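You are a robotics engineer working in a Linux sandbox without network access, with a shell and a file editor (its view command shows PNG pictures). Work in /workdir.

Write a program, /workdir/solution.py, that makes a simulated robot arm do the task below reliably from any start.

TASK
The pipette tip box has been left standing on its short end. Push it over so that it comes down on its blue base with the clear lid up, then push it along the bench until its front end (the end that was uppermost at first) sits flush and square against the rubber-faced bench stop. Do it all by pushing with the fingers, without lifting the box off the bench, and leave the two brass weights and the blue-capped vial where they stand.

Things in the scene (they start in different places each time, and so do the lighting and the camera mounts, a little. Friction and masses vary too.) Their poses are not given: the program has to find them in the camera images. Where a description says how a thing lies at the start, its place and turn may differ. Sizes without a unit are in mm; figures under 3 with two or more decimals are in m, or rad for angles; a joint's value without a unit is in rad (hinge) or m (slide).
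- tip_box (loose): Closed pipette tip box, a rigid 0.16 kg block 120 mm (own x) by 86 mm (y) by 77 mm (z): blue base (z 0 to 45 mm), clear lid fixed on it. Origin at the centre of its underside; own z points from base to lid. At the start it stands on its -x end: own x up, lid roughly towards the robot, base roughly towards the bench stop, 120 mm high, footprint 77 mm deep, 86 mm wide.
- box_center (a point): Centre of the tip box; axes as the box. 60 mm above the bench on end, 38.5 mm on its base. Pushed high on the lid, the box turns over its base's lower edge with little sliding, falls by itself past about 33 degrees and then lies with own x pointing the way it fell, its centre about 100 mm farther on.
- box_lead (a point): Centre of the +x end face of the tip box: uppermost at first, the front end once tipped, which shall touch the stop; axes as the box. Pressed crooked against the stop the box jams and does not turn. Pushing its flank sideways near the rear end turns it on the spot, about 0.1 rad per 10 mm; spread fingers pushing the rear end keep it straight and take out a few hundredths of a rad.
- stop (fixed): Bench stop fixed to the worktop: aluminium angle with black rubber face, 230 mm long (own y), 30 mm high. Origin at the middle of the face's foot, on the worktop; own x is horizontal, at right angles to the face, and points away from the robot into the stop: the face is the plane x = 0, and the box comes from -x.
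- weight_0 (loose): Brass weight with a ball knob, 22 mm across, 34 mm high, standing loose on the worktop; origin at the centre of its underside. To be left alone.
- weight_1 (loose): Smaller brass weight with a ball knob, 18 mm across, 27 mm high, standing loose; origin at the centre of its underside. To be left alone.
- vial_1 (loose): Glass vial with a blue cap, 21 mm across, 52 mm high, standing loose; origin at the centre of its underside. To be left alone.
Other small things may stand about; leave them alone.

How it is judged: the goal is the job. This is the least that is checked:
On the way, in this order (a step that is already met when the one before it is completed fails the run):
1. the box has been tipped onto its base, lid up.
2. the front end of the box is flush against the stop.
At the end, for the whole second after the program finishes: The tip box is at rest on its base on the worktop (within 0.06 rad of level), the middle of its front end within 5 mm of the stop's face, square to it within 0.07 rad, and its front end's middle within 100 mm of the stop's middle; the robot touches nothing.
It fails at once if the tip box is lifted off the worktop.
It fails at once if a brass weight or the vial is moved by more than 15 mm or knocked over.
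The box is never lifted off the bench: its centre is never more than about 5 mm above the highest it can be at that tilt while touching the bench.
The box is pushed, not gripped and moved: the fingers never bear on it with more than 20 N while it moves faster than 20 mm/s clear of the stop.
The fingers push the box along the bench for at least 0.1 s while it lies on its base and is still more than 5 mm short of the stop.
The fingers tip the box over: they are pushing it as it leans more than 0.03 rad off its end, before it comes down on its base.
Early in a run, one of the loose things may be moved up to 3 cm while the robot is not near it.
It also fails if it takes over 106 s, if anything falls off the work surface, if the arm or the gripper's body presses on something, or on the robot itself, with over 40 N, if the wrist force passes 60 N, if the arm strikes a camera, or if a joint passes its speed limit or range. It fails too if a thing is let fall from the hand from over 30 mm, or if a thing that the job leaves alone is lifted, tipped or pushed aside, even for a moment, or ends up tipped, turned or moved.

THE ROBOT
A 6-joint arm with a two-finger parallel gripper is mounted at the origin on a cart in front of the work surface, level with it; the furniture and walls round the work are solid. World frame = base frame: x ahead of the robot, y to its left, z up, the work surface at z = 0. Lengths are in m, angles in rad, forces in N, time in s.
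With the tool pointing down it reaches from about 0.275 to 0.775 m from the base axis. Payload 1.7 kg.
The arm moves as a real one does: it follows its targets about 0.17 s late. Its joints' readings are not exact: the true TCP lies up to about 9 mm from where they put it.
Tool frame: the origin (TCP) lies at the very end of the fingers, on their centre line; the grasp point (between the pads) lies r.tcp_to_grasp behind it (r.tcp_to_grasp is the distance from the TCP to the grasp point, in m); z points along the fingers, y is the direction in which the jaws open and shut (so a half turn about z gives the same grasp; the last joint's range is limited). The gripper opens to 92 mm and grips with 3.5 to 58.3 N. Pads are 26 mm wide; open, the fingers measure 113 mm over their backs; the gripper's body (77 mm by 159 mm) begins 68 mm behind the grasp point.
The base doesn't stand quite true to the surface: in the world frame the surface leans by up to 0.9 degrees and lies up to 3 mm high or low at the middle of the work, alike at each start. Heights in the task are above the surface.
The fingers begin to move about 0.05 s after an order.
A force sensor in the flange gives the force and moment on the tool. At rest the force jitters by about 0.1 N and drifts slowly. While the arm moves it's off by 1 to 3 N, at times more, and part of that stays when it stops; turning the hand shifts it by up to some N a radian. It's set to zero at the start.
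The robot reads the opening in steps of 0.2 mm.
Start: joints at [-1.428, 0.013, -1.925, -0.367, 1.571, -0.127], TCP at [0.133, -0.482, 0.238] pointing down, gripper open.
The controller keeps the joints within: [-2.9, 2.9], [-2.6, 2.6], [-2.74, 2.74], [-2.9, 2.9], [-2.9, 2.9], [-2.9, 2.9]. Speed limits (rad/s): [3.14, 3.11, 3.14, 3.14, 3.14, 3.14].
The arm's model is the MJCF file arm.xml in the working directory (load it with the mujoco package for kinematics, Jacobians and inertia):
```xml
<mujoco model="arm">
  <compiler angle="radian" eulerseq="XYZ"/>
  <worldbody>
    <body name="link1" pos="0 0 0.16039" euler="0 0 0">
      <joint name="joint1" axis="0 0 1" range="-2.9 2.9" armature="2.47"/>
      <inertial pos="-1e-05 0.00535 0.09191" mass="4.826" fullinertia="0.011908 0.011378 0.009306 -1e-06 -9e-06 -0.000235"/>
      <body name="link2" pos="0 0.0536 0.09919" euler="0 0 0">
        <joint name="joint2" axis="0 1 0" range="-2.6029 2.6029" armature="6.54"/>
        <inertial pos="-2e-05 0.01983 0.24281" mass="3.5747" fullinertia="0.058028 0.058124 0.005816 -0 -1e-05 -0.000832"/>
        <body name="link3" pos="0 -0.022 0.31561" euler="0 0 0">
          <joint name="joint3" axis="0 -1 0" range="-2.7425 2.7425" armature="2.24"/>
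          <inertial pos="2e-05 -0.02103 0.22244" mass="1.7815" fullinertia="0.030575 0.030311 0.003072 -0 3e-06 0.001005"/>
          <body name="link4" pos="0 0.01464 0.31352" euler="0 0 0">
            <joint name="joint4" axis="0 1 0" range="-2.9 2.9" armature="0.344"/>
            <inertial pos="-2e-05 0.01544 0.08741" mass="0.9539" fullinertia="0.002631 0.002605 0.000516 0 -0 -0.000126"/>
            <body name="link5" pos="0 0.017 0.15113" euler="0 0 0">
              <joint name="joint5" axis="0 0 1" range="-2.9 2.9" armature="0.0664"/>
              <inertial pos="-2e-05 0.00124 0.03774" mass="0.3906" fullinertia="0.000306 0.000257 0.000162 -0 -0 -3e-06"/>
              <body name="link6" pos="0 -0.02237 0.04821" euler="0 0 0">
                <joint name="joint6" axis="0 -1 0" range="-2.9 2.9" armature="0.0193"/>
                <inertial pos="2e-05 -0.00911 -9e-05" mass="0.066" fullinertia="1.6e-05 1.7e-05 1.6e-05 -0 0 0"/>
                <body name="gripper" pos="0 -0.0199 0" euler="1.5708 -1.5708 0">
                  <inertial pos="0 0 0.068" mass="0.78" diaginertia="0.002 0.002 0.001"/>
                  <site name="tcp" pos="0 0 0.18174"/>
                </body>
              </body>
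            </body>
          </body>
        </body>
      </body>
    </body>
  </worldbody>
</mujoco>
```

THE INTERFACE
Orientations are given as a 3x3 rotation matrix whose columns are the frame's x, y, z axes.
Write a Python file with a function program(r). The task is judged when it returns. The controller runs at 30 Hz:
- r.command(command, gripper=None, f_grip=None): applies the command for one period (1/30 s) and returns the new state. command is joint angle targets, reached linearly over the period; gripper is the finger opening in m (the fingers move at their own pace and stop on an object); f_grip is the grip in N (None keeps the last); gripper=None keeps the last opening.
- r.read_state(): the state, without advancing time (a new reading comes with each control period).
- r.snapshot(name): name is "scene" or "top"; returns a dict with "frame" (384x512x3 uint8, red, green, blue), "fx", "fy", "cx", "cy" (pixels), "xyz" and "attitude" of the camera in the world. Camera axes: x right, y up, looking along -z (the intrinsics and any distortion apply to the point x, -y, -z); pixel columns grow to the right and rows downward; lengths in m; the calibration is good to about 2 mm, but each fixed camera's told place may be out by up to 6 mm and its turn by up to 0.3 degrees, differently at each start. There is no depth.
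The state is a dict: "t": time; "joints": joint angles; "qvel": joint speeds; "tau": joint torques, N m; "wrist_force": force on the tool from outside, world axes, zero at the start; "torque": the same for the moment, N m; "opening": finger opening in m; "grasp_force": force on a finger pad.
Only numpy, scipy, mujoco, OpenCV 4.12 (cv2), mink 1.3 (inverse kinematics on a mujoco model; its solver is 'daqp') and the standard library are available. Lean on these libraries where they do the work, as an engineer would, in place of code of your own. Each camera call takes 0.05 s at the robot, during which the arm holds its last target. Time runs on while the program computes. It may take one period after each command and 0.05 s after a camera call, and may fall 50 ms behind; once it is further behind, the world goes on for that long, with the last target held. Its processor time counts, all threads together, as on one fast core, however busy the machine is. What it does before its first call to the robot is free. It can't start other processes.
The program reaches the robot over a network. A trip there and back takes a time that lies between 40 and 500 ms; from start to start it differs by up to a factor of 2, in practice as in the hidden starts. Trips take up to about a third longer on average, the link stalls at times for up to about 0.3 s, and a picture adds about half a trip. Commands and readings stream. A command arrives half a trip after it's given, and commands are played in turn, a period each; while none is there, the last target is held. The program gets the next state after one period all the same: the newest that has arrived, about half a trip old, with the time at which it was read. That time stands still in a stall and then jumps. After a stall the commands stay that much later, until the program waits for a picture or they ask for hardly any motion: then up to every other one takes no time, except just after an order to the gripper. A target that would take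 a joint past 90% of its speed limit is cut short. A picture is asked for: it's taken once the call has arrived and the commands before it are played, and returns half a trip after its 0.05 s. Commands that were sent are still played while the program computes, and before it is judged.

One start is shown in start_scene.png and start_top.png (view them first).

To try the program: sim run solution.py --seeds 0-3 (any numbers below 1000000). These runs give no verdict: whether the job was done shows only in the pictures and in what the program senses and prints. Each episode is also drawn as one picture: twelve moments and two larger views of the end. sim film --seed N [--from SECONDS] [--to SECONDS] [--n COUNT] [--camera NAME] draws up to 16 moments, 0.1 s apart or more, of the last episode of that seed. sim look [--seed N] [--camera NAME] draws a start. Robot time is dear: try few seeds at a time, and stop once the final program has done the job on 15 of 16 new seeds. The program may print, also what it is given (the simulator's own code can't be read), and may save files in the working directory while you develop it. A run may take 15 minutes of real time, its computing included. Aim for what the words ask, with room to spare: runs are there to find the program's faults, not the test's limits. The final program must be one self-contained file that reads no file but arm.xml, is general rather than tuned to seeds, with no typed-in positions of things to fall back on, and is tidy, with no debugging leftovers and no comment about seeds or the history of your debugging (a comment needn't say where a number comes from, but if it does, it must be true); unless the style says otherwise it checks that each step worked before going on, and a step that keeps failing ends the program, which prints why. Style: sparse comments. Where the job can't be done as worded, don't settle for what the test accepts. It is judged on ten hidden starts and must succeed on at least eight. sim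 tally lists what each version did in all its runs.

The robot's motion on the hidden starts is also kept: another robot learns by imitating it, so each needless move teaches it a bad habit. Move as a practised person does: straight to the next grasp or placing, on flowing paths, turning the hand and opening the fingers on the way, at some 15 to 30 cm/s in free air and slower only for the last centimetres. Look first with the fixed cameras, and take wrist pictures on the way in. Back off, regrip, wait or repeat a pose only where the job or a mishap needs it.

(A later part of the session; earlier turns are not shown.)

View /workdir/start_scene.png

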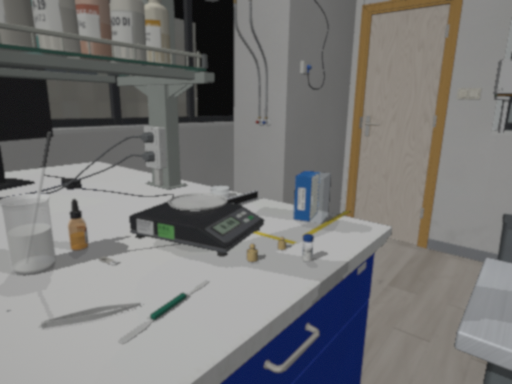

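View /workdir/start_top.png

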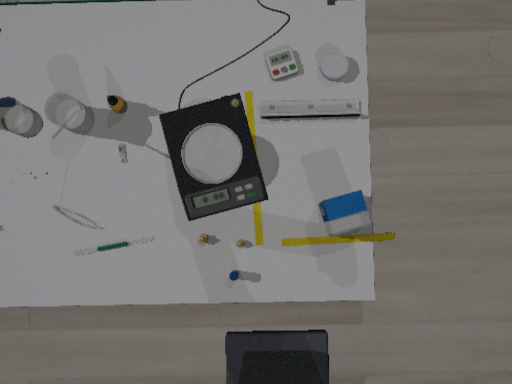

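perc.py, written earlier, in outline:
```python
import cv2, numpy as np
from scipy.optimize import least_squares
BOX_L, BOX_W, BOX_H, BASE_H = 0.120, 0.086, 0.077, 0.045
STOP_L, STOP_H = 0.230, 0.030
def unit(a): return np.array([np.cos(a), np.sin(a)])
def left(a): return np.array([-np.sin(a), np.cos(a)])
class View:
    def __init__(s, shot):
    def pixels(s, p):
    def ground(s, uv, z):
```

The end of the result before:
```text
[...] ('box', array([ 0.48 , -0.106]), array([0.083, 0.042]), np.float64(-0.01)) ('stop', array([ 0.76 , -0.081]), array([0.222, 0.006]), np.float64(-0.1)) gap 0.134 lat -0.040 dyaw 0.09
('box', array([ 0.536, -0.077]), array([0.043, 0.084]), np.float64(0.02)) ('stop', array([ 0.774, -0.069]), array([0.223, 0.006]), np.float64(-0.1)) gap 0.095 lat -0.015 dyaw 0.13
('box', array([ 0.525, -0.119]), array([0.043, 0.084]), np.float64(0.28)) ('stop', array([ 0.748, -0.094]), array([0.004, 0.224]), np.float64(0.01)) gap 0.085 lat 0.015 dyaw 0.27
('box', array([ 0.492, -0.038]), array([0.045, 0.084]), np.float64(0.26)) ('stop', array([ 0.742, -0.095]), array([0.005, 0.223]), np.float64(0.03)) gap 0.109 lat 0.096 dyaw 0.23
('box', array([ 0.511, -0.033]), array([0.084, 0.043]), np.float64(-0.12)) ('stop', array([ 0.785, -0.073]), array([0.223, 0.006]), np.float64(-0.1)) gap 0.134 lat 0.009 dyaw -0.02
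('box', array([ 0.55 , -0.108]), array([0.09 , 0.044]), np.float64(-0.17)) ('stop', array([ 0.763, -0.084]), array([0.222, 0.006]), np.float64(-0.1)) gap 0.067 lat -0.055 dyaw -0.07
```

```bash
cd /workdir; cat > view3.py <<'E'
from perc import *
import pickle,glob
ims=[]
for f in sorted(glob.glob('data/g*.pkl')):
    v=View(pickle.load(open(f,'rb'))['top'])
    b=v.rgb[...,2]-v.rgb[...,0]
    p=max(blobs(b>45),key=len)
    c,s,a=cv2.minAreaRect(v.ground(p,.12).astype('f4')); a=(np.radians(a)+np.pi/4)%(np.pi/2)-np.pi/4
    X,Y=np.meshgrid(np.arange(.85,.36,-.001),np.arange(.14,-.22,-.001),indexing='ij')
    uv=v.pixels(np.stack([X,Y,0*X],-1)).astype('f4')
    im=np.clip(cv2.remap(v.rgb,uv[...,0],uv[...,1],cv2.INTER_LINEAR)[...,::-1]*1.4,0,255).astype('u1').copy()
    P=np.array([c+unit(a)*x+left(a)*y for x,y in [(.0225,.043),(.1425,.043),(.1425,-.043),(.0225,-.043)]])
    cv2.polylines(im,[np.int32(np.c_[(.14-P[:,1])*1000,(.85-P[:,0])*1000])],True,(0,0,255),1)
    ims.append(im)
cv2.imwrite('m.png',np.vstack([np.hstack(ims[i:i+6]) for i in range(0,24,6)]))
E
python3 view3.py
```

View /workdir/m.png

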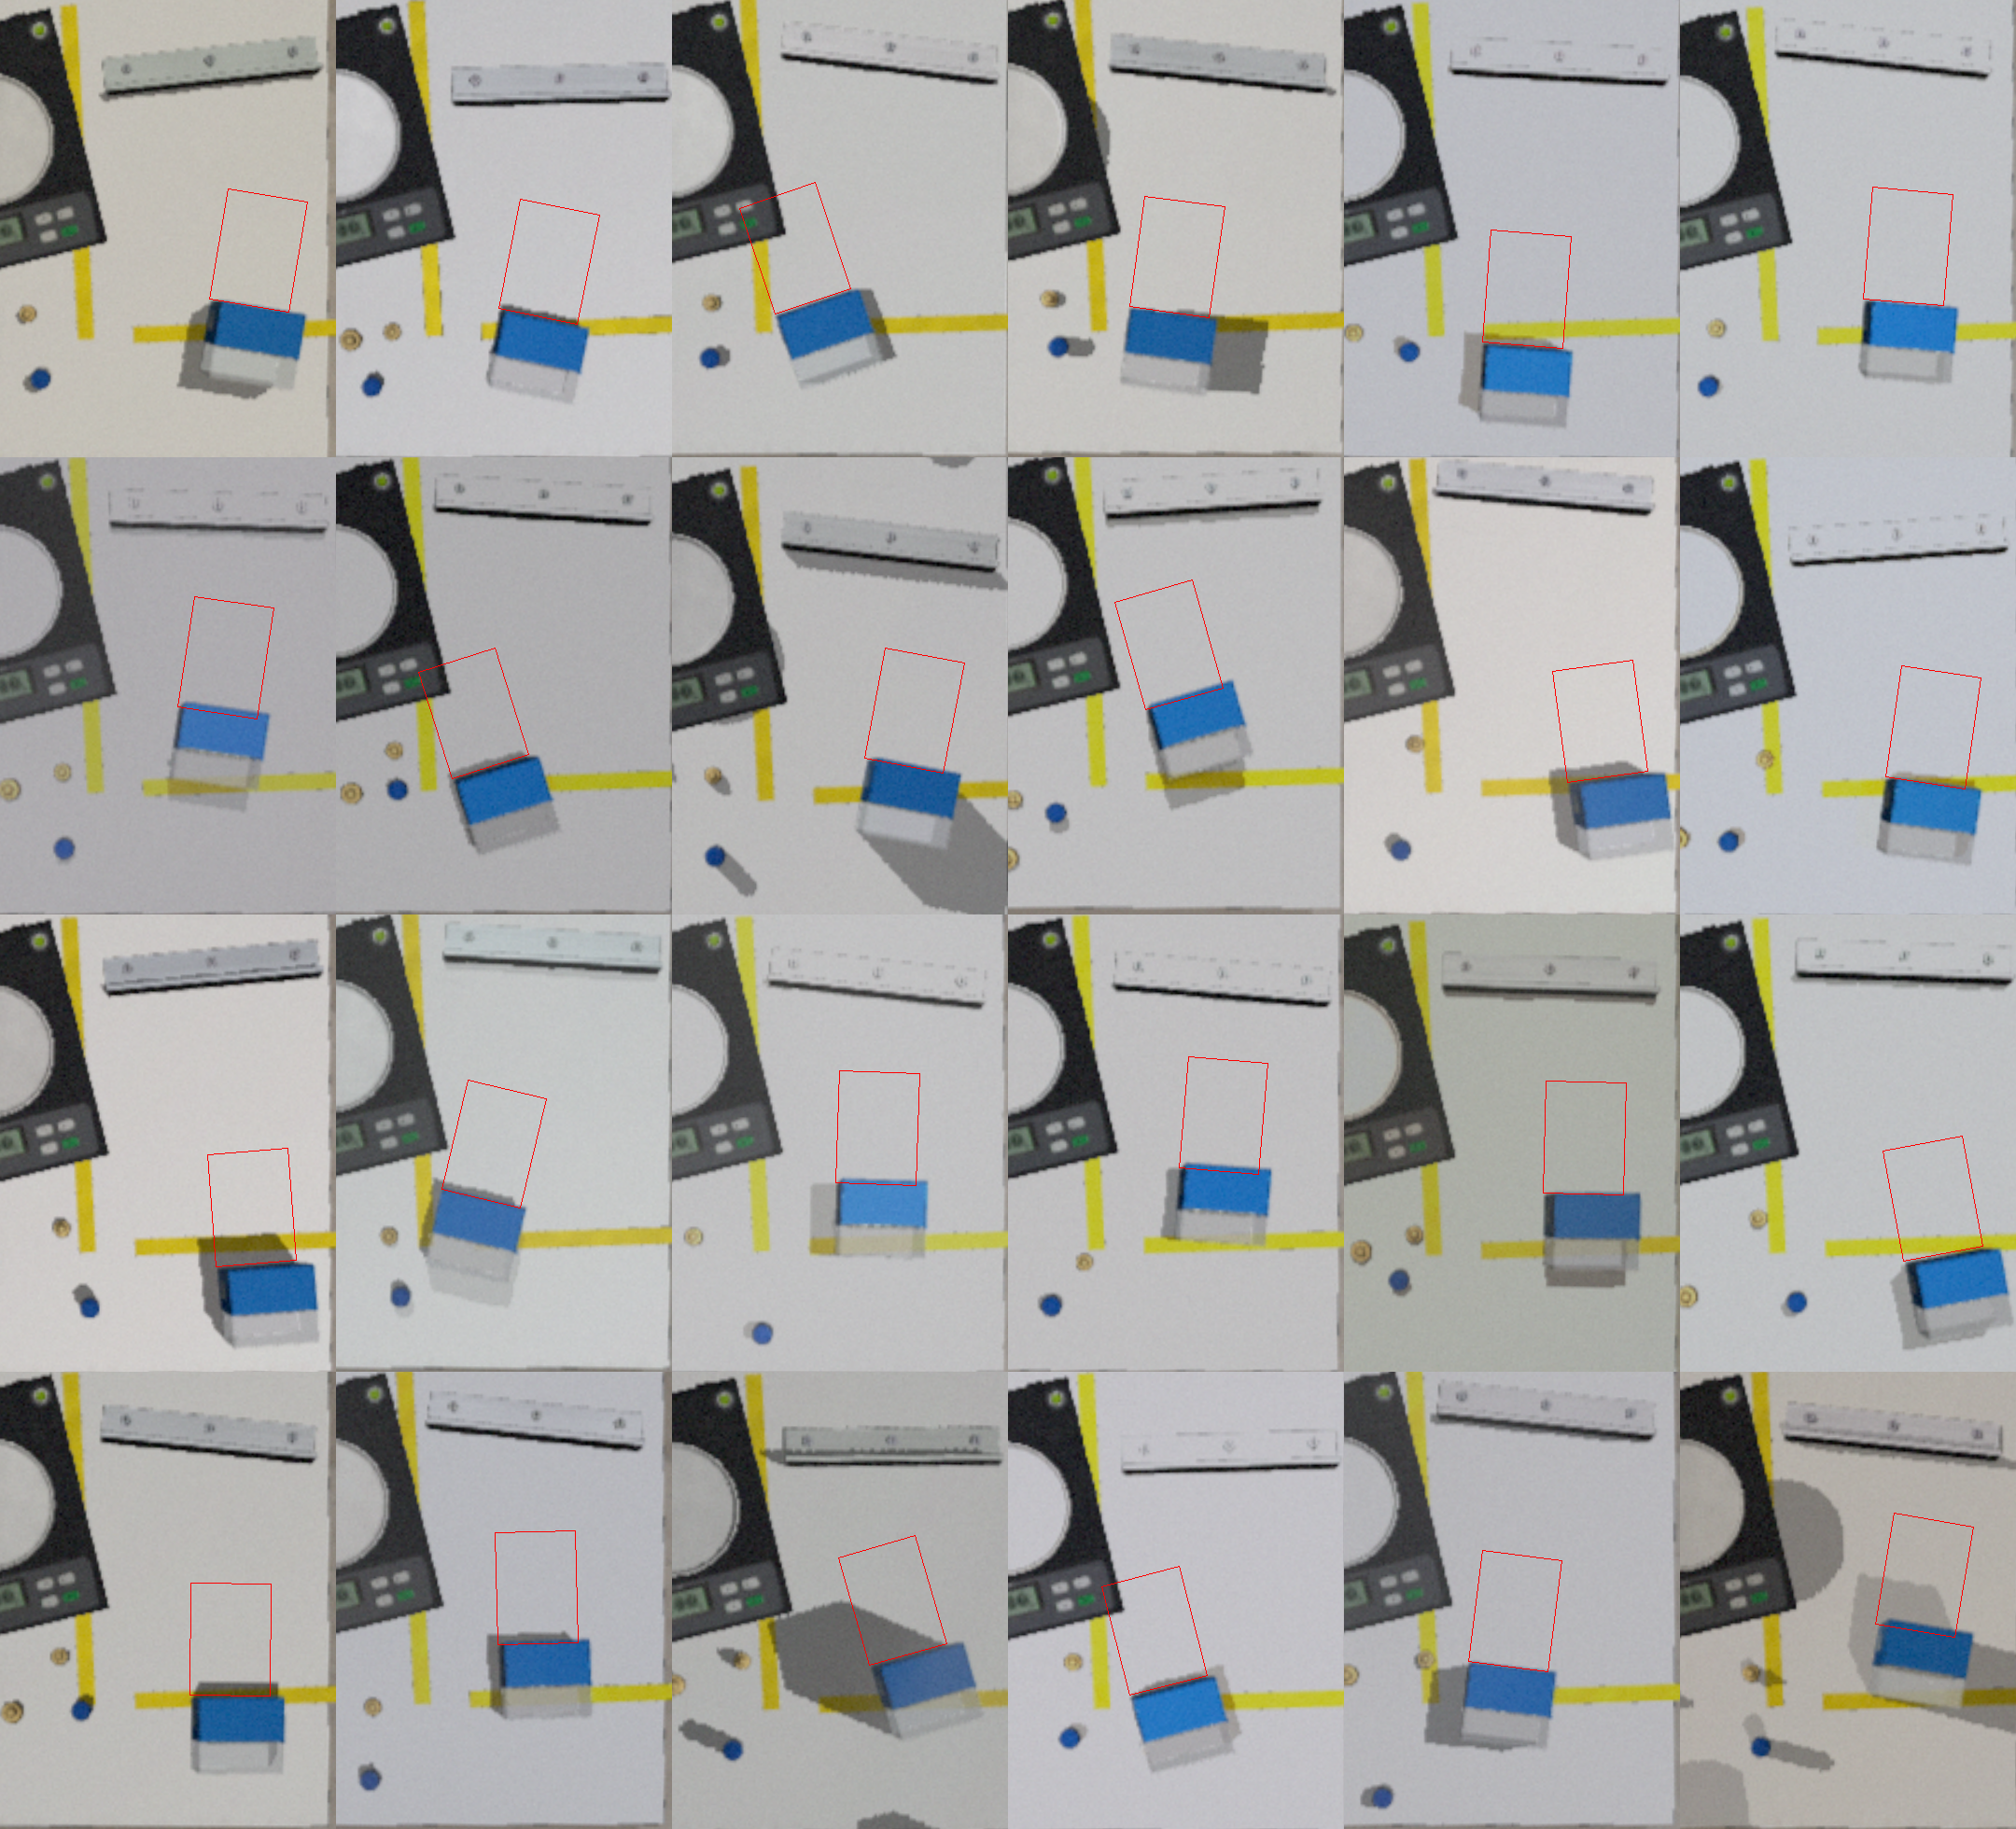

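```bash
cd /workdir; cat > arm_part.py <<'E'
class Arm:
    """Streams hand paths. A hand pose is (x, y, z, heading, lean) of the TCP."""
    def __init__(self):
        self.config = mink.Configuration(mujoco.MjModel.from_xml_path("arm.xml"))
        self.task = mink.FrameTask("tcp", "site", position_cost=1.0, orientation_cost=0.3)
    def attach(self, r):
        self.r = r
        self.state = r.read_state()
        self.config.update(self.state["joints"])
        tcp = self.config.get_transform_frame_to_world("tcp", "site")
        jaw = tcp.rotation().as_matrix()[:, 1]
        heading = np.arctan2(-jaw[0], jaw[1])
        self.flip = 1.0 if abs(heading) < np.pi / 2 else -1.0
        self.pose = np.r_[tcp.translation(), np.arctan2(-jaw[0]*self.flip, jaw[1]*self.flip), 0.0]
    def joints(self, pose):
        heading, lean = pose[3:]
        z = np.r_[unit(heading) * np.sin(lean), -np.cos(lean)]
        y = np.r_[left(heading) * self.flip, 0.0]
        rot = mink.SO3.from_matrix(np.column_stack([np.cross(y, z), y, z]))
        self.task.set_target(mink.SE3.from_rotation_and_translation(rot, pose[:3]))
        for _ in range(3):
            self.config.integrate_inplace(mink.solve_ik(self.config, [self.task], 1.0, "daqp", damping=1e-6), 1.0)
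        return self.config.q.copy()
    def follow(self, path, speed, limit=None):
        path = np.vstack([self.pose, path]); speed = np.broadcast_to(speed, len(path)-1); v=np.r_[0,speed]; v[-1]=0
        ds = np.linalg.norm(np.diff(path, axis=0) * [1, 1, 1, .2, .2], axis=1)+1e-9
        for i in range(1,len(v)): v[i]=min(v[i],np.sqrt(v[i-1]**2+2*.5*ds[i-1]))
        for i in range(len(v)-2,-1,-1): v[i]=min(v[i],np.sqrt(v[i+1]**2+2*.5*ds[i]))
        t=np.r_[0,np.cumsum(2*ds/(v[1:]+v[:-1]))]
        f0=self.state['wrist_force']
        for pose in interp1d(t,path,axis=0)(np.linspace(0,t[-1],int(t[-1]*30)+2)[1:]):
            self.pose=pose
            self.state=self.r.command(self.joints(pose),gripper=0.05)
            if limit and np.linalg.norm(self.state['wrist_force']-f0)>limit: return False
        return True
    def wait(self,t):
        for _ in range(int(t*30)): self.state=self.r.command(self.config.q.copy())
    def line(self,p,v,limit=None): return self.follow(np.linspace(self.pose,p,60)[1:],v,limit)
E
cat > dbg.py <<'E'

import pickle as _pk, time as _tm
_program = program
class _R:
    def __init__(s, r): s.r=r; s.log=[]; s.shots=[]; s.tcp_to_grasp=r.tcp_to_grasp
    def read_state(s): return s.r.read_state()
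    def command(s,q,**k):
        st=s.r.command(q,**k); s.log.append((np.array(q),st)); return st
    def snapshot(s,n):
        d=s.r.snapshot(n); s.shots.append((n,len(s.log),d)); return d
def program(r):
    w=_R(r)
    try: _program(w)
    finally:
        name='data/r%d.pkl'%(_tm.time_ns()//1000); print(name)
        _pk.dump((w.log,w.shots),open(name,'wb'))
E
cat > e1.py <<'E'
def program(r):
    arm=Arm(); arm.attach(r); print(arm.pose,arm.flip)
    def box(v):
        p=max(blobs(v.rgb[...,2]-v.rgb[...,0]>45),key=len)
        c,s,a=cv2.minAreaRect(v.ground(p,.12).astype('f4')); a=(np.radians(a)+np.pi/4)%(np.pi/2)-np.pi/4
        return np.array(c)+unit(a)*.0225,a
    v=View(r.snapshot('top')); piv,a=box(v)
    g=v.rgb.mean(2); bh=cv2.morphologyEx(g,cv2.MORPH_CLOSE,np.ones((7,7)))
    for p in blobs((g<0.5*bh)&(bh>80)):
        c,s,b=cv2.minAreaRect(v.ground(p,.03).astype('f4'))
        if .2<max(s)<.26 and min(s)<.015 and c[1]<.2: sb=(np.radians(b)+np.pi/4)%(np.pi/2)-np.pi/4; sc=np.array(c)
    P=lambda x,z,l=0: np.r_[piv+unit(a)*x,z,a,l]
    arm.line(P(-.12,.15),.25); arm.wait(.2)
    piv,a=box(View(r.snapshot('top'))); r.snapshot('scene'); print(piv,a,sc,sb)
    arm.line(P(-.115,.1),.1); r.snapshot('scene')
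    arm.follow([P(x,.1) for x in np.linspace(-.114,-.091,20)]+[P(-.077*np.cos(f)+.1*np.sin(f)-.013,.077*np.sin(f)+.1*np.cos(f)) for f in np.linspace(0,.78,50)],.06)
    arm.line(P(-.045,.125,.3),.15); arm.wait(.2); r.snapshot('top'); r.snapshot('scene')
    arm.line(P(-.035,.025,.3),.15); arm.wait(.3); r.snapshot('top'); r.snapshot('scene')
    arm.line(P(-.008,.025,.3),.04)
    ax=piv+unit(a)*.094; D=(sc-ax)@unit(sb)-.03-.03; path=[]
    for h in np.linspace(a,sb,50):
        ax=ax+unit(h)*D/50; path.append(np.r_[ax-unit(h)*.102,.025,h,.3])
    arm.follow(path,.05); arm.wait(.3); r.snapshot('top'); r.snapshot('scene')
    print(arm.line(arm.pose+np.r_[unit(sb)*.05,0,0,0],.012,6), arm.pose); arm.wait(.5); r.snapshot('top')
    arm.line(arm.pose+np.r_[-unit(sb)*.05,.02,0,0],.1);arm.line(arm.pose+np.r_[-unit(sb)*.03,.08,0,0],.2); arm.wait(.3); r.snapshot('top'); r.snapshot('scene')
E
(echo "import mink, mujoco; from scipy.interpolate import interp1d"; sed '/^if __name__/,$d' perc.py; cat arm_part.py e1.py dbg.py) > dev.py; sim run dev.py --seeds 1; ls pics
```

```text
seed 1: stopped at 17.64 s: the force at the wrist passed 60 N (17.64 s)
  peaks (forces smoothed over 0.04 s; joint_speed as a share of its limit): {'wrist_N': 61.2, 'joint_speed': 0.39}
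  printed:
    [ 0.13324338 -0.48164348  0.23795053 -1.30100827  0.        ] -1.0
    [ 0.54505462 -0.13709616] -0.16645049760715125 [ 0.7570194  -0.08562927] 0.10565971782640327
    False [ 0.64480321 -0.16085122  0.025       0.10565972  0.3       ]
    data/r1799213620735881.pkl
seed 1 drawn, picture: /workdir/pics/film_25_1.png
1 run
film_25_1.png
```

View /workdir/pics/film_25_1.png

```bash
cd /workdir; cat > show.py <<'E'
import pickle,glob,cv2,numpy as np,sys,mujoco
f=sys.argv[1] if len(sys.argv)>1 else sorted(glob.glob('data/r*.pkl'))[-1]
log,shots=pickle.load(open(f,'rb'))
ims=[]
for n,k,d in shots:
    a=d['frame'][80:280,230:400] if n=='top' else d['frame'][90:290,200:370]
    ims.append(cv2.resize(np.clip(a[...,::-1]*1.4,0,255).astype('u1'),None,fx=3,fy=3,interpolation=cv2.INTER_CUBIC))
while len(ims)%4: ims.append(ims[0]*0)
cv2.imwrite('m.png',np.vstack([np.hstack(ims[i:i+4]) for i in range(0,len(ims),4)]))
m=mujoco.MjModel.from_xml_path('arm.xml');D=mujoco.MjData(m)
def fk(q): D.qpos[:]=q; mujoco.mj_kinematics(m,D); return D.site_xpos[0].copy()
np.set_printoptions(precision=1,suppress=True,linewidth=150)
for i,(q,s) in enumerate(log):
    if i%6==0 or (i>len(log)-50 and i%2==0): print(i,round(s['t'],2),fk(q)*1000,fk(s['joints'])*1000,s['wrist_force'])
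E
python3 show.py
```

View /workdir/m.png

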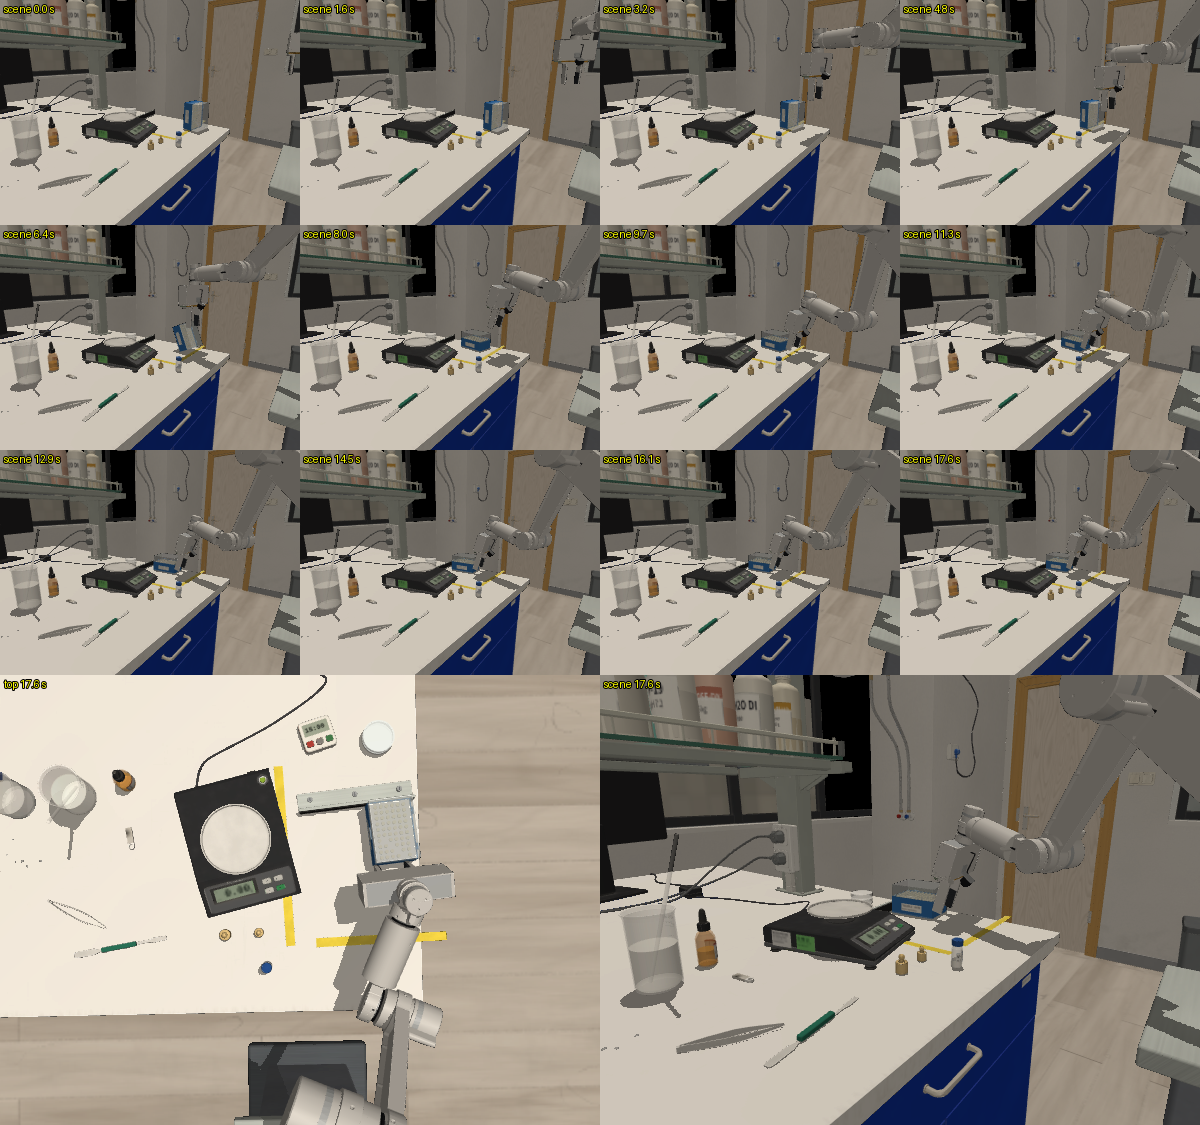

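```text
0 0.23 [ 134.1 -480.5  237.7] [ 133.2 -481.6  238. ] [-0.1 -0.1 -0.2]
6 0.43 [ 140.4 -471.7  235.6] [ 133.2 -481.6  238. ] [-0.1 -0.  -0.2]
12 0.63 [ 157.4 -448.2  230.1] [ 135.8 -476.9  235.5] [ 0.1  0.3 -0.4]
18 0.82 [ 182.5 -413.4  221.9] [ 147.6 -461.6  232.8] [ 0.1  0.7 -0.3]
24 1.03 [ 208.3 -377.8  213.5] [ 170.1 -430.7  225.7] [ 0.2 -0.3  1.6]
30 1.23 [ 234.1 -342.1  205.2] [ 195.5 -395.5  217.6] [ 0.4  1.8 -0.2]
36 1.43 [ 259.9 -306.4  196.8] [ 221.3 -359.9  209.3] [ 2.8  3.  -1.3]
42 1.63 [ 285.7 -270.7  188.4] [ 247.  -324.2  200.9] [ 0.8  2.9 -0.4]
48 1.83 [ 311.5 -235.   180. ] [ 272.7 -288.6  192.6] [1.3 2.5 1.4]
54 2.03 [ 337.3 -199.3  171.6] [ 298.5 -253.   184.5] [ 2.1  3.8 -0.3]
60 2.23 [ 363.  -163.6  163.2] [ 324.6 -217.8  178.6] [ 3.9  3.7 -0.3]
66 2.42 [ 386.4 -131.3  155.6] [ 349.3 -183.6  170.5] [1.8 3.3 0.5]
72 2.63 [ 399.7 -112.9  151.3] [ 373.6 -146.4  159.7] [1.9 5.1 0.6]
78 2.83 [ 403.7 -107.3  150. ] [ 391.9 -120.8  153.7] [2.  5.5 0.1]
84 3.56 [ 404.  -107.4  149.6] [ 403.6 -107.4  150.1] [ 2.   5.4 -0. ]
90 3.77 [ 409.9 -109.7  139. ] [ 403.7 -107.4  150. ] [ 1.7  5.9 -0.6]
96 3.97 [ 419.2 -113.3  122.2] [ 407.1 -108.6  146.2] [ 1.5  5.5 -0.2]
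102 4.17 [ 428.5 -116.8  105.7] [ 414.8 -111.6  130.4] [1.5 5.4 0.1]
108 4.63 [ 432.2 -118.1  100. ] [ 430.5 -117.6   99.7] [2.2 5.2 0. ]
114 4.83 [ 441.8 -119.7  100. ] [ 431.8 -118.1  100.6] [1.8 5.5 0.6]
120 5.03 [ 453.5 -121.7  100. ] [ 437.5 -119.2  101.3] [1.7 5.  0.9]
126 5.23 [ 463.5 -123.4  105.2] [ 448.3 -121.   100.4] [2.1 6.8 0.1]
132 5.43 [ 473.6 -125.1  111.3] [ 458.5 -122.5  101.9] [ 1.7  4.4 -0.5]
138 5.63 [ 484.2 -126.9  116.4] [ 468.7 -124.3  108.7] [0.2 5.7 1.4]
144 5.83 [ 495.2 -128.7  120.5] [ 479.1 -126.1  114.3] [0.7 5.4 1.2]
150 6.03 [ 506.5 -130.6  123.5] [ 489.8 -127.9  118.6] [0.8 4.6 1.9]
156 6.23 [ 518.1 -132.6  125.4] [ 501.  -129.7  122.1] [0.7 6.1 0.8]
162 6.43 [ 529.8 -134.5  126.2] [ 512.4 -131.6  124.5] [1.9 6.3 0.6]
168 6.63 [ 541.5 -136.5  125.9] [ 524.  -133.6  125.8] [2.5 5.3 0.4]
174 6.83 [ 547.2 -137.5  125.2] [ 535.7 -135.5  126. ] [ 1.6  6.  -0.9]
180 7.03 [ 539.7 -136.2  125.2] [ 545.5 -137.2  125.3] [ 3.   4.9 -0.1]
186 7.22 [ 522.7 -133.3  125.1] [ 545.8 -136.4  124.3] [ 2.3  4.  -0.4]
192 7.43 [ 506.5 -130.6  125. ] [ 533. -132.  123.] [1.8 5.5 0.3]
198 7.63 [ 500.7 -129.6  125. ] [ 515.3 -129.   122.3] [1.7 4.8 0.8]
204 7.83 [ 500.7 -129.6  125. ] [ 503.7 -127.2  124. ] [0.  5.6 1.4]
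210 8.56 [ 501.6 -129.8  115.6] [ 500.8 -129.6  125.1] [0.7 5.1 1.6]
216 8.77 [ 504.2 -130.2   89.5] [ 501.4 -129.9  122.2] [1.3 5.8 1.8]
222 8.97 [ 507.  -130.7   60.5] [ 501.7 -130.1  102.4] [0.3 5.  0.9]
228 9.17 [ 509.6 -131.1   34.4] [ 503.8 -131.    73.6] [0.7 5.1 1.2]
234 9.36 [ 510.5 -131.3   25. ] [ 506.1 -131.9   46.1] [0.5 4.3 1.3]
240 9.56 [ 510.5 -131.3   25. ] [ 507.1 -132.4   26.3] [1.1 5.9 1.3]
246 10.3 [ 512.8 -131.7   25. ] [ 510.5 -131.3   25.1] [0.4 5.  1.2]
252 10.5 [ 520.6 -133.    25. ] [ 511.2 -131.4   25.3] [0.8 5.6 1.4]
258 10.7 [ 528.4 -134.3   25. ] [ 517.4 -132.5   25.6] [0.6 5.2 1.1]
264 10.9 [ 536.1 -135.6   25. ] [ 524.8 -133.7   25.2] [1.3 5.6 1.5]
270 11.1 [ 540.2 -137.1   25. ] [ 532.4 -135.    25.1] [0.5 5.6 0.8]
276 11.3 [ 546.9 -141.2   25. ] [ 537.7 -136.1   25. ] [0.4 4.8 0.7]
282 11.5 [ 553.6 -145.    25. ] [ 544.  -137.1   24.8] [-0.6  5.2  1.5]
288 11.69 [ 560.5 -148.7   25. ] [ 550.3 -141.5   24.9] [-1.2  5.7  0.7]
294 11.89 [ 567.5 -152.1   25. ] [ 556.9 -146.3   24.9] [-0.5  6.3  1.8]
300 12.1 [ 574.5 -155.3   25. ] [ 564.  -150.4   25. ] [-0.5  6.1  1.2]
306 12.3 [ 581.7 -158.3   25. ] [ 571.  -153.8   25. ] [-1.   6.2  3.2]
312 12.5 [ 589.  -161.1   25. ] [ 578.2 -156.9   25.1] [-1.9  6.6  3.4]
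318 12.7 [ 596.3 -163.7   25. ] [ 585.4 -159.8   25.1] [-2.3  6.4  3.7]
324 12.9 [ 601.8 -165.4   25. ] [ 592.7 -162.5   25.1] [-0.5  6.7  2.6]
330 13.1 [ 601.8 -165.4   25. ] [ 599.6 -164.8   25.1] [-1.9  6.6  2.5]
336 13.83 [ 602.3 -165.4   25. ] [ 601.7 -165.4   25. ] [-1.1  6.   2.5]
342 14.03 [ 604.5 -165.1   25. ] [ 601.9 -165.5   24.9] [-1.6  6.8  2.4]
348 14.23 [ 606.8 -164.9   25. ] [ 603.1 -166.    24.9] [-1.2  7.3  2.6]
354 14.43 [ 609.2 -164.6   25. ] [ 605.1 -166.8   24.9] [-1.7  6.8  1.1]
360 14.62 [ 611.6 -164.4   25. ] [ 607.6 -165.9   24.9] [-0.7  6.3  0.7]
366 14.83 [ 614.  -164.1   25. ] [ 610.3 -164.7   24.9] [-0.7  6.2  1.1]
372 15.03 [ 616.3 -163.9   25. ] [ 612.8 -164.2   25. ] [-1.1  5.6  1.2]
378 15.23 [ 618.7 -163.6   25. ] [ 615.2 -163.9   25. ] [-1.4  5.9  0.9]
384 15.43 [ 621.1 -163.4   25. ] [ 617.5 -163.7   25. ] [-0.9  5.7  1.6]
390 15.63 [ 623.4 -163.1   25. ] [ 619.9 -163.5   25. ] [-1.6  5.3  0.6]
396 15.83 [ 625.8 -162.9   25. ] [ 622.3 -163.3   25. ] [-1.9  6.   1. ]
400 15.97 [ 627.4 -162.7   25. ] [ 623.9 -163.1   25. ] [-2.3  6.   1.5]
402 16.03 [ 628.2 -162.6   25. ] [ 624.7 -163.    25.1] [-3.   5.5  1.7]
404 16.09 [ 629.  -162.5   25. ] [ 625.4 -162.9   25. ] [-2.4  5.2  1.8]
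406 16.17 [ 629.8 -162.4   25. ] [ 626.3 -162.9   25. ] [-1.9  5.8  2.1]
408 16.23 [ 630.6 -162.4   25. ] [ 627.1 -162.8   25.1] [-2.2  5.8  2.2]
410 16.3 [ 631.4 -162.3   25. ] [ 627.8 -162.7   25.1] [-2.1  6.3  2. ]
412 16.37 [ 632.1 -162.2   25. ] [ 628.6 -162.6   25.1] [-2.1  5.5  2.1]
414 16.43 [ 632.9 -162.1   25. ] [ 629.4 -162.5   25.1] [-1.9  5.5  2.5]
416 16.5 [ 633.7 -162.    25. ] [ 630.2 -162.4   25.1] [-2.   5.7  2.1]
418 16.57 [ 634.5 -161.9   25. ] [ 631.  -162.4   25.1] [-2.3  5.8  2.2]
420 16.63 [ 635.3 -161.9   25. ] [ 631.8 -162.3   25.1] [-2.   6.3  2.4]
422 16.7 [ 636.1 -161.8   25. ] [ 632.6 -162.2   25.1] [-2.7  5.9  2.9]
424 16.77 [ 636.9 -161.7   25. ] [ 633.4 -162.1   25.1] [-2.3  5.7  2.8]
426 16.83 [ 637.7 -161.6   25. ] [ 634.2 -162.    25.1] [-2.4  5.9  2.3]
428 16.9 [ 638.5 -161.5   25. ] [ 635.  -161.9   25.1] [-1.9  5.9  2.6]
430 16.96 [ 639.3 -161.4   25. ] [ 635.7 -161.9   25.1] [-2.2  5.8  2.9]
432 17.03 [ 640.1 -161.4   25. ] [ 636.5 -161.8   25.1] [-2.   5.5  3.1]
434 17.1 [ 640.8 -161.3   25. ] [ 637.3 -161.7   25.1] [-2.4  6.1  2.9]
436 17.16 [ 641.6 -161.2   25. ] [ 638.  -161.6   25.1] [-2.2  6.4  3.3]
438 17.23 [ 642.4 -161.1   25. ] [ 638.9 -161.5   25.1] [-2.2  6.4  3.1]
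440 17.3 [ 643.2 -161.    25. ] [ 639.7 -161.4   25. ] [-2.4  6.1  3. ]
442 17.37 [ 644.  -160.9   25. ] [ 640.5 -161.3   25.1] [-1.6  5.8  2.3]
444 17.43 [ 644.8 -160.9   25. ] [ 641.  -161.5   24.9] [-14.4   7.2  10.6]
446 17.5 [ 644.8 -160.9   25. ] [ 641.2 -161.6   24.8] [-27.5   9.3  19.1]
448 17.57 [ 644.8 -160.9   25. ] [ 641.4 -161.7   24.7] [-41.5  11.8  28.4]
```

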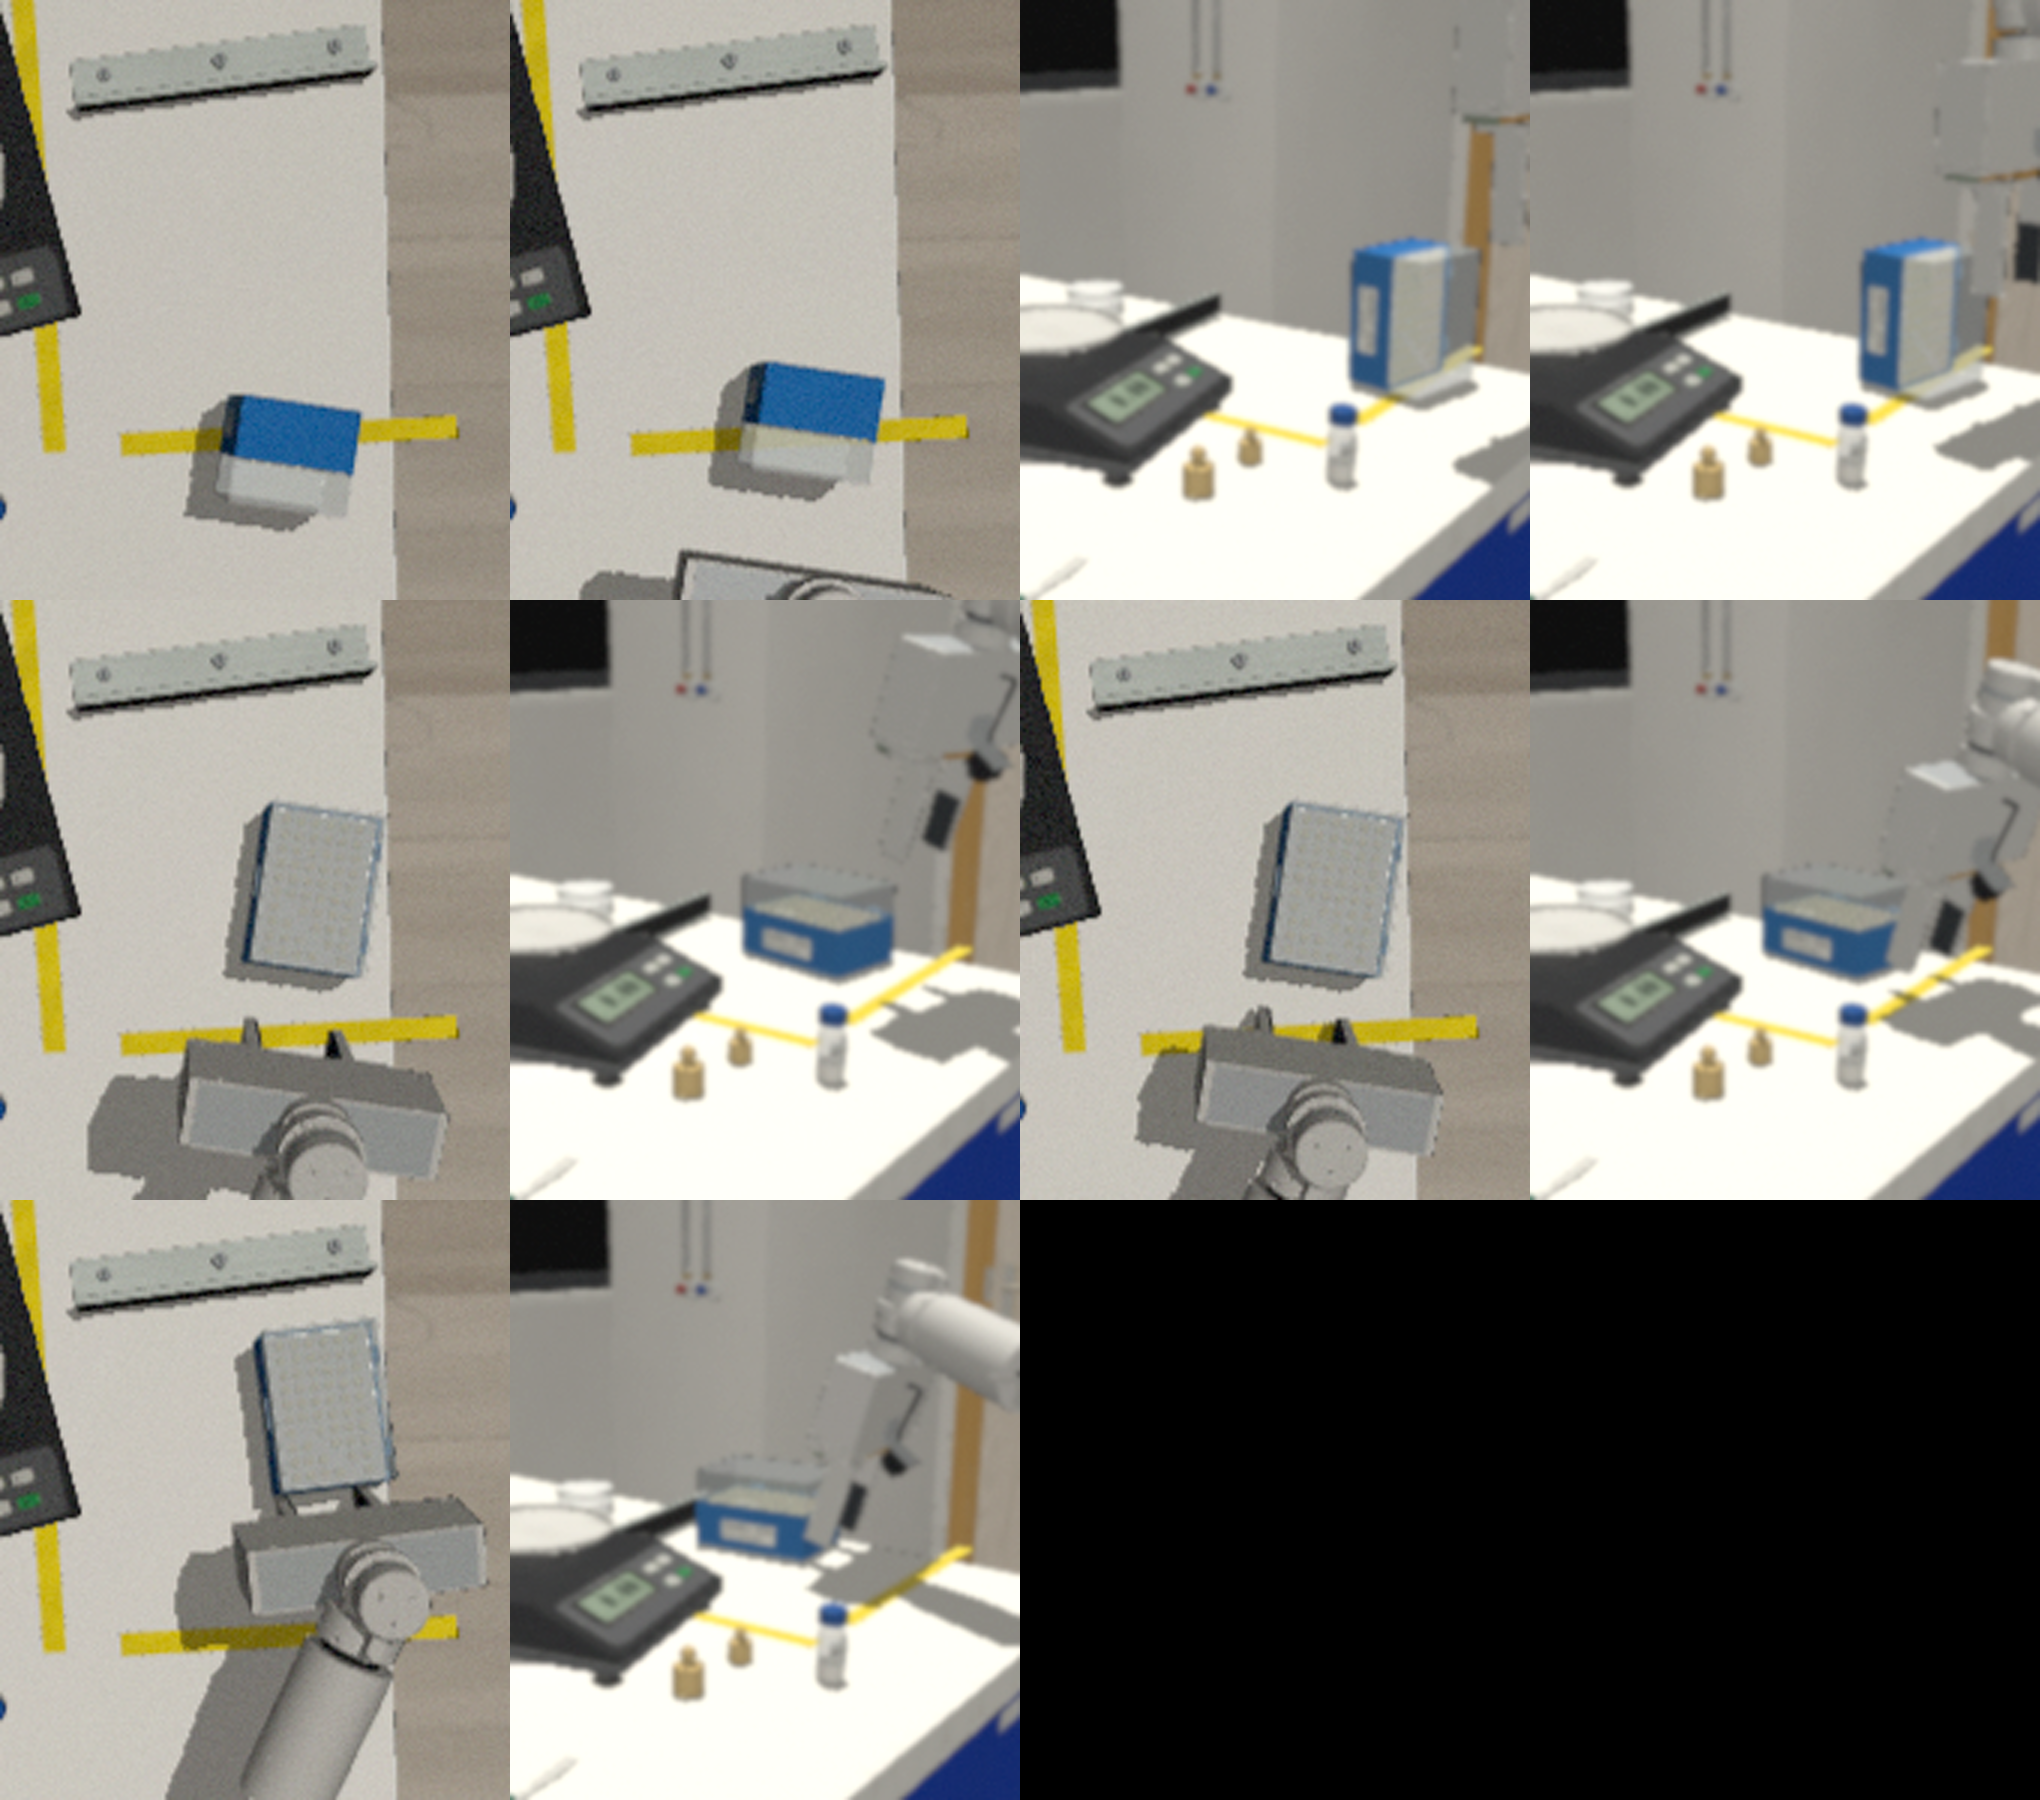

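```bash
cd /workdir; python3 - <<'E'
import pickle,glob,cv2,numpy as np
log,shots=pickle.load(open(sorted(glob.glob('data/r*.pkl'))[-1],'rb'))
T=[d['frame'] for n,k,d in shots if n=='top']
o=[]
for a in (T[2][138:218,298:368],T[4][105:185,298:368]):
    f=a.astype(float); b=np.clip((f[...,2]-f[...,0])*3+60,0,255)
    o+= [np.clip(f[...,::-1]*1.4,0,255).astype('u1'),np.dstack([b]*3).astype('u1')]
cv2.imwrite('m.png',cv2.resize(np.hstack(o),None,fx=7,fy=7,interpolation=cv2.INTER_NEAREST))
E
time sim look --seed 100 --camera top
```

View /workdir/m.png

```text
picture: /workdir/pics/look_2.png

real	0m1.585s
user	0m0.016s
sys	0m0.012s
```

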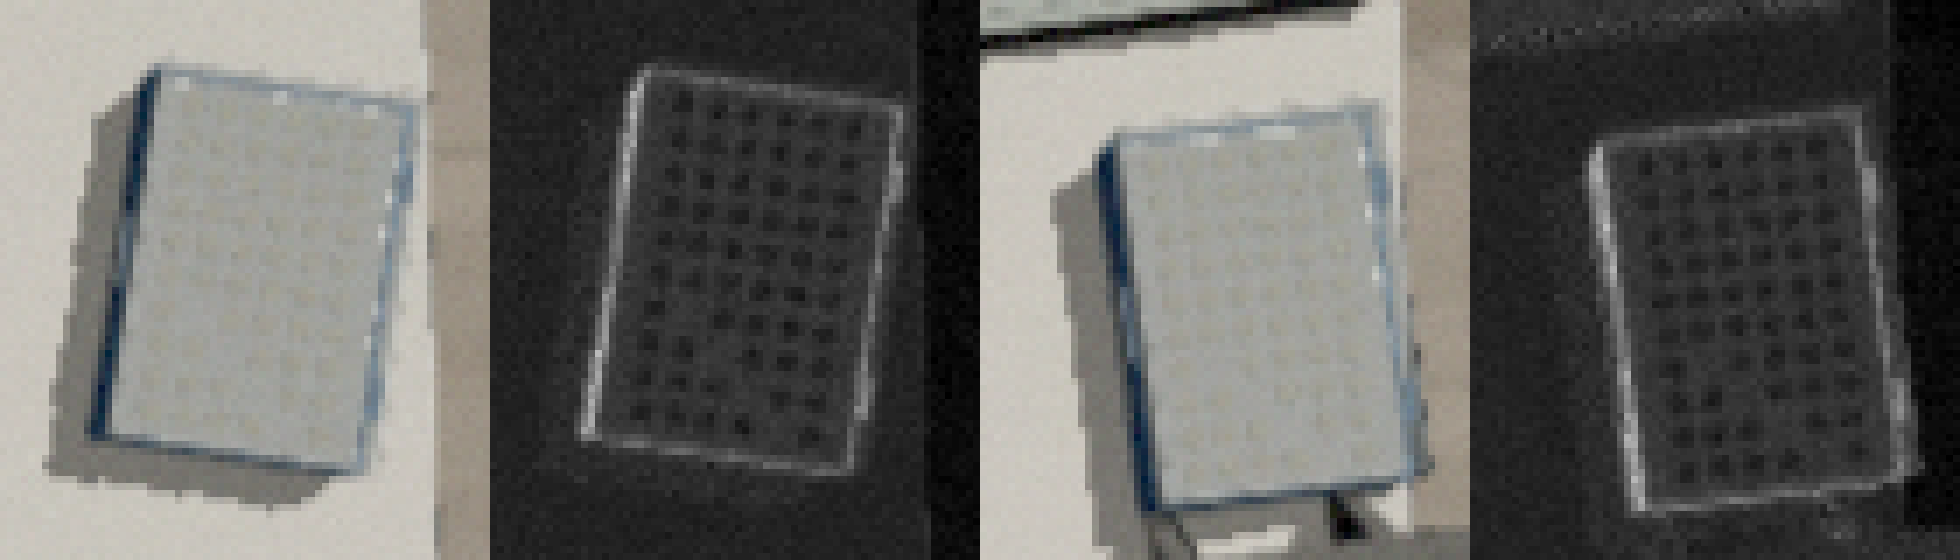

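```bash
cd /workdir; mkdir -p looks; for s in $(seq 100 179); do p=$(sim look --seed $s --camera top | awk '{print $2}'); mv $p looks/$s.png; done; python3 - <<'E'
from perc import *
import pickle,glob
d=pickle.load(open(sorted(glob.glob('data/g*.pkl'))[1],'rb'))['top']
R=[]
for f in sorted(glob.glob('looks/*.png')):
    im=cv2.imread(f)[...,::-1]
    d['frame']=cv2.resize(im,(512,384),interpolation=cv2.INTER_AREA); v=View(d)
    p=max(blobs(v.rgb[...,2]-v.rgb[...,0]>45),key=len)
    c,s,a=cv2.minAreaRect(v.ground(p,.12).astype('f4')); a=(np.radians(a)+np.pi/4)%(np.pi/2)-np.pi/4
    g=v.rgb.mean(2); bh=cv2.morphologyEx(g,cv2.MORPH_CLOSE,np.ones((7,7))); st=None
    for p in blobs((g<0.5*bh)&(bh>80)):
        c2,s,b=cv2.minAreaRect(v.ground(p,.03).astype('f4'))
        if .2<max(s)<.26 and min(s)<.015 and c2[1]<.2: st=(np.array(c2),(np.radians(b)+np.pi/4)%(np.pi/2)-np.pi/4)
    if st is None: print(f,'no stop'); continue
    lead=c+unit(a)*.1425
    R.append([int(f[6:9]),(st[0]-lead)@unit(st[1]),(lead-st[0])@left(st[1]),a-st[1],a,*(c-st[0])])
R=np.array(R); np.set_printoptions(precision=3,suppress=True); print(im.shape); print(R[np.argsort(R[:,1])])
E
```

```text
looks/129.png no stop
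looks/131.png no stop
looks/146.png no stop
(384, 512, 3)
[[111.      0.044   0.061   0.26    0.309  -0.183   0.015]
 [156.      0.047   0.045   0.307   0.191  -0.181   0.023]
 [100.      0.047   0.063   0.44    0.306  -0.174   0.025]
 [107.      0.057   0.052   0.217   0.281  -0.197   0.009]
 [127.      0.057   0.072   0.187   0.273  -0.201   0.029]
 [102.      0.058  -0.01    0.02   -0.012  -0.201  -0.006]
 [155.      0.061   0.022   0.146   0.146  -0.202   0.002]
 [159.      0.063  -0.009   0.219   0.176  -0.203  -0.031]
 [163.      0.064   0.033  -0.192  -0.103  -0.208   0.042]
 [173.      0.064  -0.075  -0.291  -0.304  -0.201  -0.031]
 [141.      0.064  -0.004  -0.049  -0.147  -0.205   0.023]
 [142.      0.068  -0.043  -0.254  -0.171  -0.205  -0.025]
 [152.      0.074   0.026  -0.08   -0.106  -0.215   0.043]
 [165.      0.076  -0.007   0.062   0.142  -0.217  -0.033]
 [136.      0.077  -0.066  -0.128  -0.204  -0.221  -0.031]
 [145.      0.087   0.073   0.378   0.266  -0.216   0.045]
 [144.      0.089   0.006   0.326   0.225  -0.226  -0.017]
 [120.      0.092   0.01   -0.041  -0.013  -0.235   0.009]
 [119.      0.093  -0.056  -0.122  -0.195  -0.236  -0.021]
 [135.      0.097   0.068   0.026   0.112  -0.244   0.043]
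 [101.      0.097   0.018  -0.057  -0.071  -0.239   0.029]
 [177.      0.098   0.009   0.246   0.242  -0.236  -0.024]
 [162.      0.099  -0.066  -0.326  -0.278  -0.232  -0.031]
 [139.      0.101   0.005   0.101  -0.041  -0.242   0.025]
 [149.      0.101  -0.014   0.178   0.195  -0.24   -0.044]
 [169.      0.102   0.03    0.059   0.085  -0.245   0.015]
 [176.      0.102   0.023  -0.165  -0.077  -0.246   0.024]
 [143.      0.103   0.061  -0.14   -0.103  -0.246   0.072]
 [166.      0.103   0.     -0.051  -0.144  -0.243   0.03 ]
 [108.      0.106   0.022   0.364   0.293  -0.24   -0.011]
 [132.      0.106   0.019   0.088   0.134  -0.248  -0.005]
 [117.      0.107  -0.093  -0.097  -0.167  -0.254  -0.062]
 [106.      0.108  -0.057  -0.078  -0.12   -0.252  -0.035]
 [161.      0.109   0.019   0.032  -0.012  -0.25    0.026]
 [153.      0.112   0.015  -0.072  -0.013  -0.255   0.011]
 [158.      0.113   0.009   0.214   0.2    -0.253  -0.018]
 [130.      0.116  -0.089  -0.134  -0.148  -0.258  -0.067]
 [172.      0.117  -0.096  -0.024  -0.093  -0.265  -0.074]
 [151.      0.118  -0.011   0.119   0.153  -0.258  -0.037]
 [133.      0.118   0.022   0.168   0.19   -0.258  -0.008]
 [121.      0.124   0.027  -0.019  -0.012  -0.267   0.028]
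 [167.      0.125   0.013   0.21    0.091  -0.265   0.015]
 [150.      0.126   0.012  -0.127  -0.177  -0.266   0.044]
 [164.      0.129   0.05   -0.004  -0.115  -0.264   0.08 ]
 [171.      0.13   -0.085  -0.15   -0.192  -0.273  -0.053]
 [179.      0.132   0.046   0.325   0.242  -0.266   0.023]
 [170.      0.132  -0.055  -0.438  -0.352  -0.261  -0.017]
 [140.      0.133  -0.065  -0.085  -0.177  -0.279  -0.027]
 [104.      0.133  -0.081  -0.052  -0.143  -0.281  -0.048]
 [126.      0.133   0.007   0.088   0.206  -0.272  -0.038]
 [154.      0.133  -0.021   0.285   0.179  -0.275  -0.032]
 [124.      0.135  -0.005  -0.139  -0.078  -0.277  -0.002]
 [103.      0.135  -0.035  -0.112  -0.04   -0.275  -0.039]
 [125.      0.136  -0.054   0.205   0.098  -0.283  -0.053]
 [147.      0.138  -0.023   0.127   0.142  -0.279  -0.046]
 [174.      0.14    0.021   0.191   0.177  -0.28   -0.002]
 [178.      0.14   -0.047  -0.045   0.021  -0.28   -0.059]
 [115.      0.141  -0.069  -0.169  -0.105  -0.278  -0.062]
 [122.      0.141  -0.011  -0.115  -0.177  -0.282   0.023]
 [118.      0.143  -0.012   0.323   0.224  -0.282  -0.029]
 [168.      0.145   0.02   -0.041  -0.012  -0.288   0.018]
 [113.      0.147  -0.064  -0.328  -0.342  -0.282  -0.014]
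 [109.      0.148  -0.062   0.059  -0.012  -0.295  -0.05 ]
 [157.      0.151  -0.009   0.172   0.081  -0.293  -0.007]
 [138.      0.151   0.066  -0.095  -0.012  -0.298   0.055]
 [112.      0.153  -0.051  -0.046  -0.157  -0.298  -0.011]
 [148.      0.154   0.016  -0.112  -0.086  -0.296   0.024]
 [123.      0.154  -0.022  -0.024  -0.131  -0.297   0.013]
 [110.      0.154   0.037   0.139   0.101  -0.295   0.028]
 [105.      0.156   0.006   0.036   0.053  -0.298  -0.005]
 [114.      0.157  -0.007  -0.152  -0.126  -0.298   0.007]
 [134.      0.161   0.021   0.061   0.122  -0.303  -0.006]
 [160.      0.164  -0.076  -0.335  -0.305  -0.298  -0.038]
 [137.      0.167   0.007  -0.141  -0.107  -0.309   0.016]
 [116.      0.171  -0.079  -0.258  -0.191  -0.305  -0.063]
 [128.      0.192   0.005   0.152   0.138  -0.333  -0.012]
 [175.      0.195  -0.106  -0.164  -0.256  -0.342  -0.052]]
```

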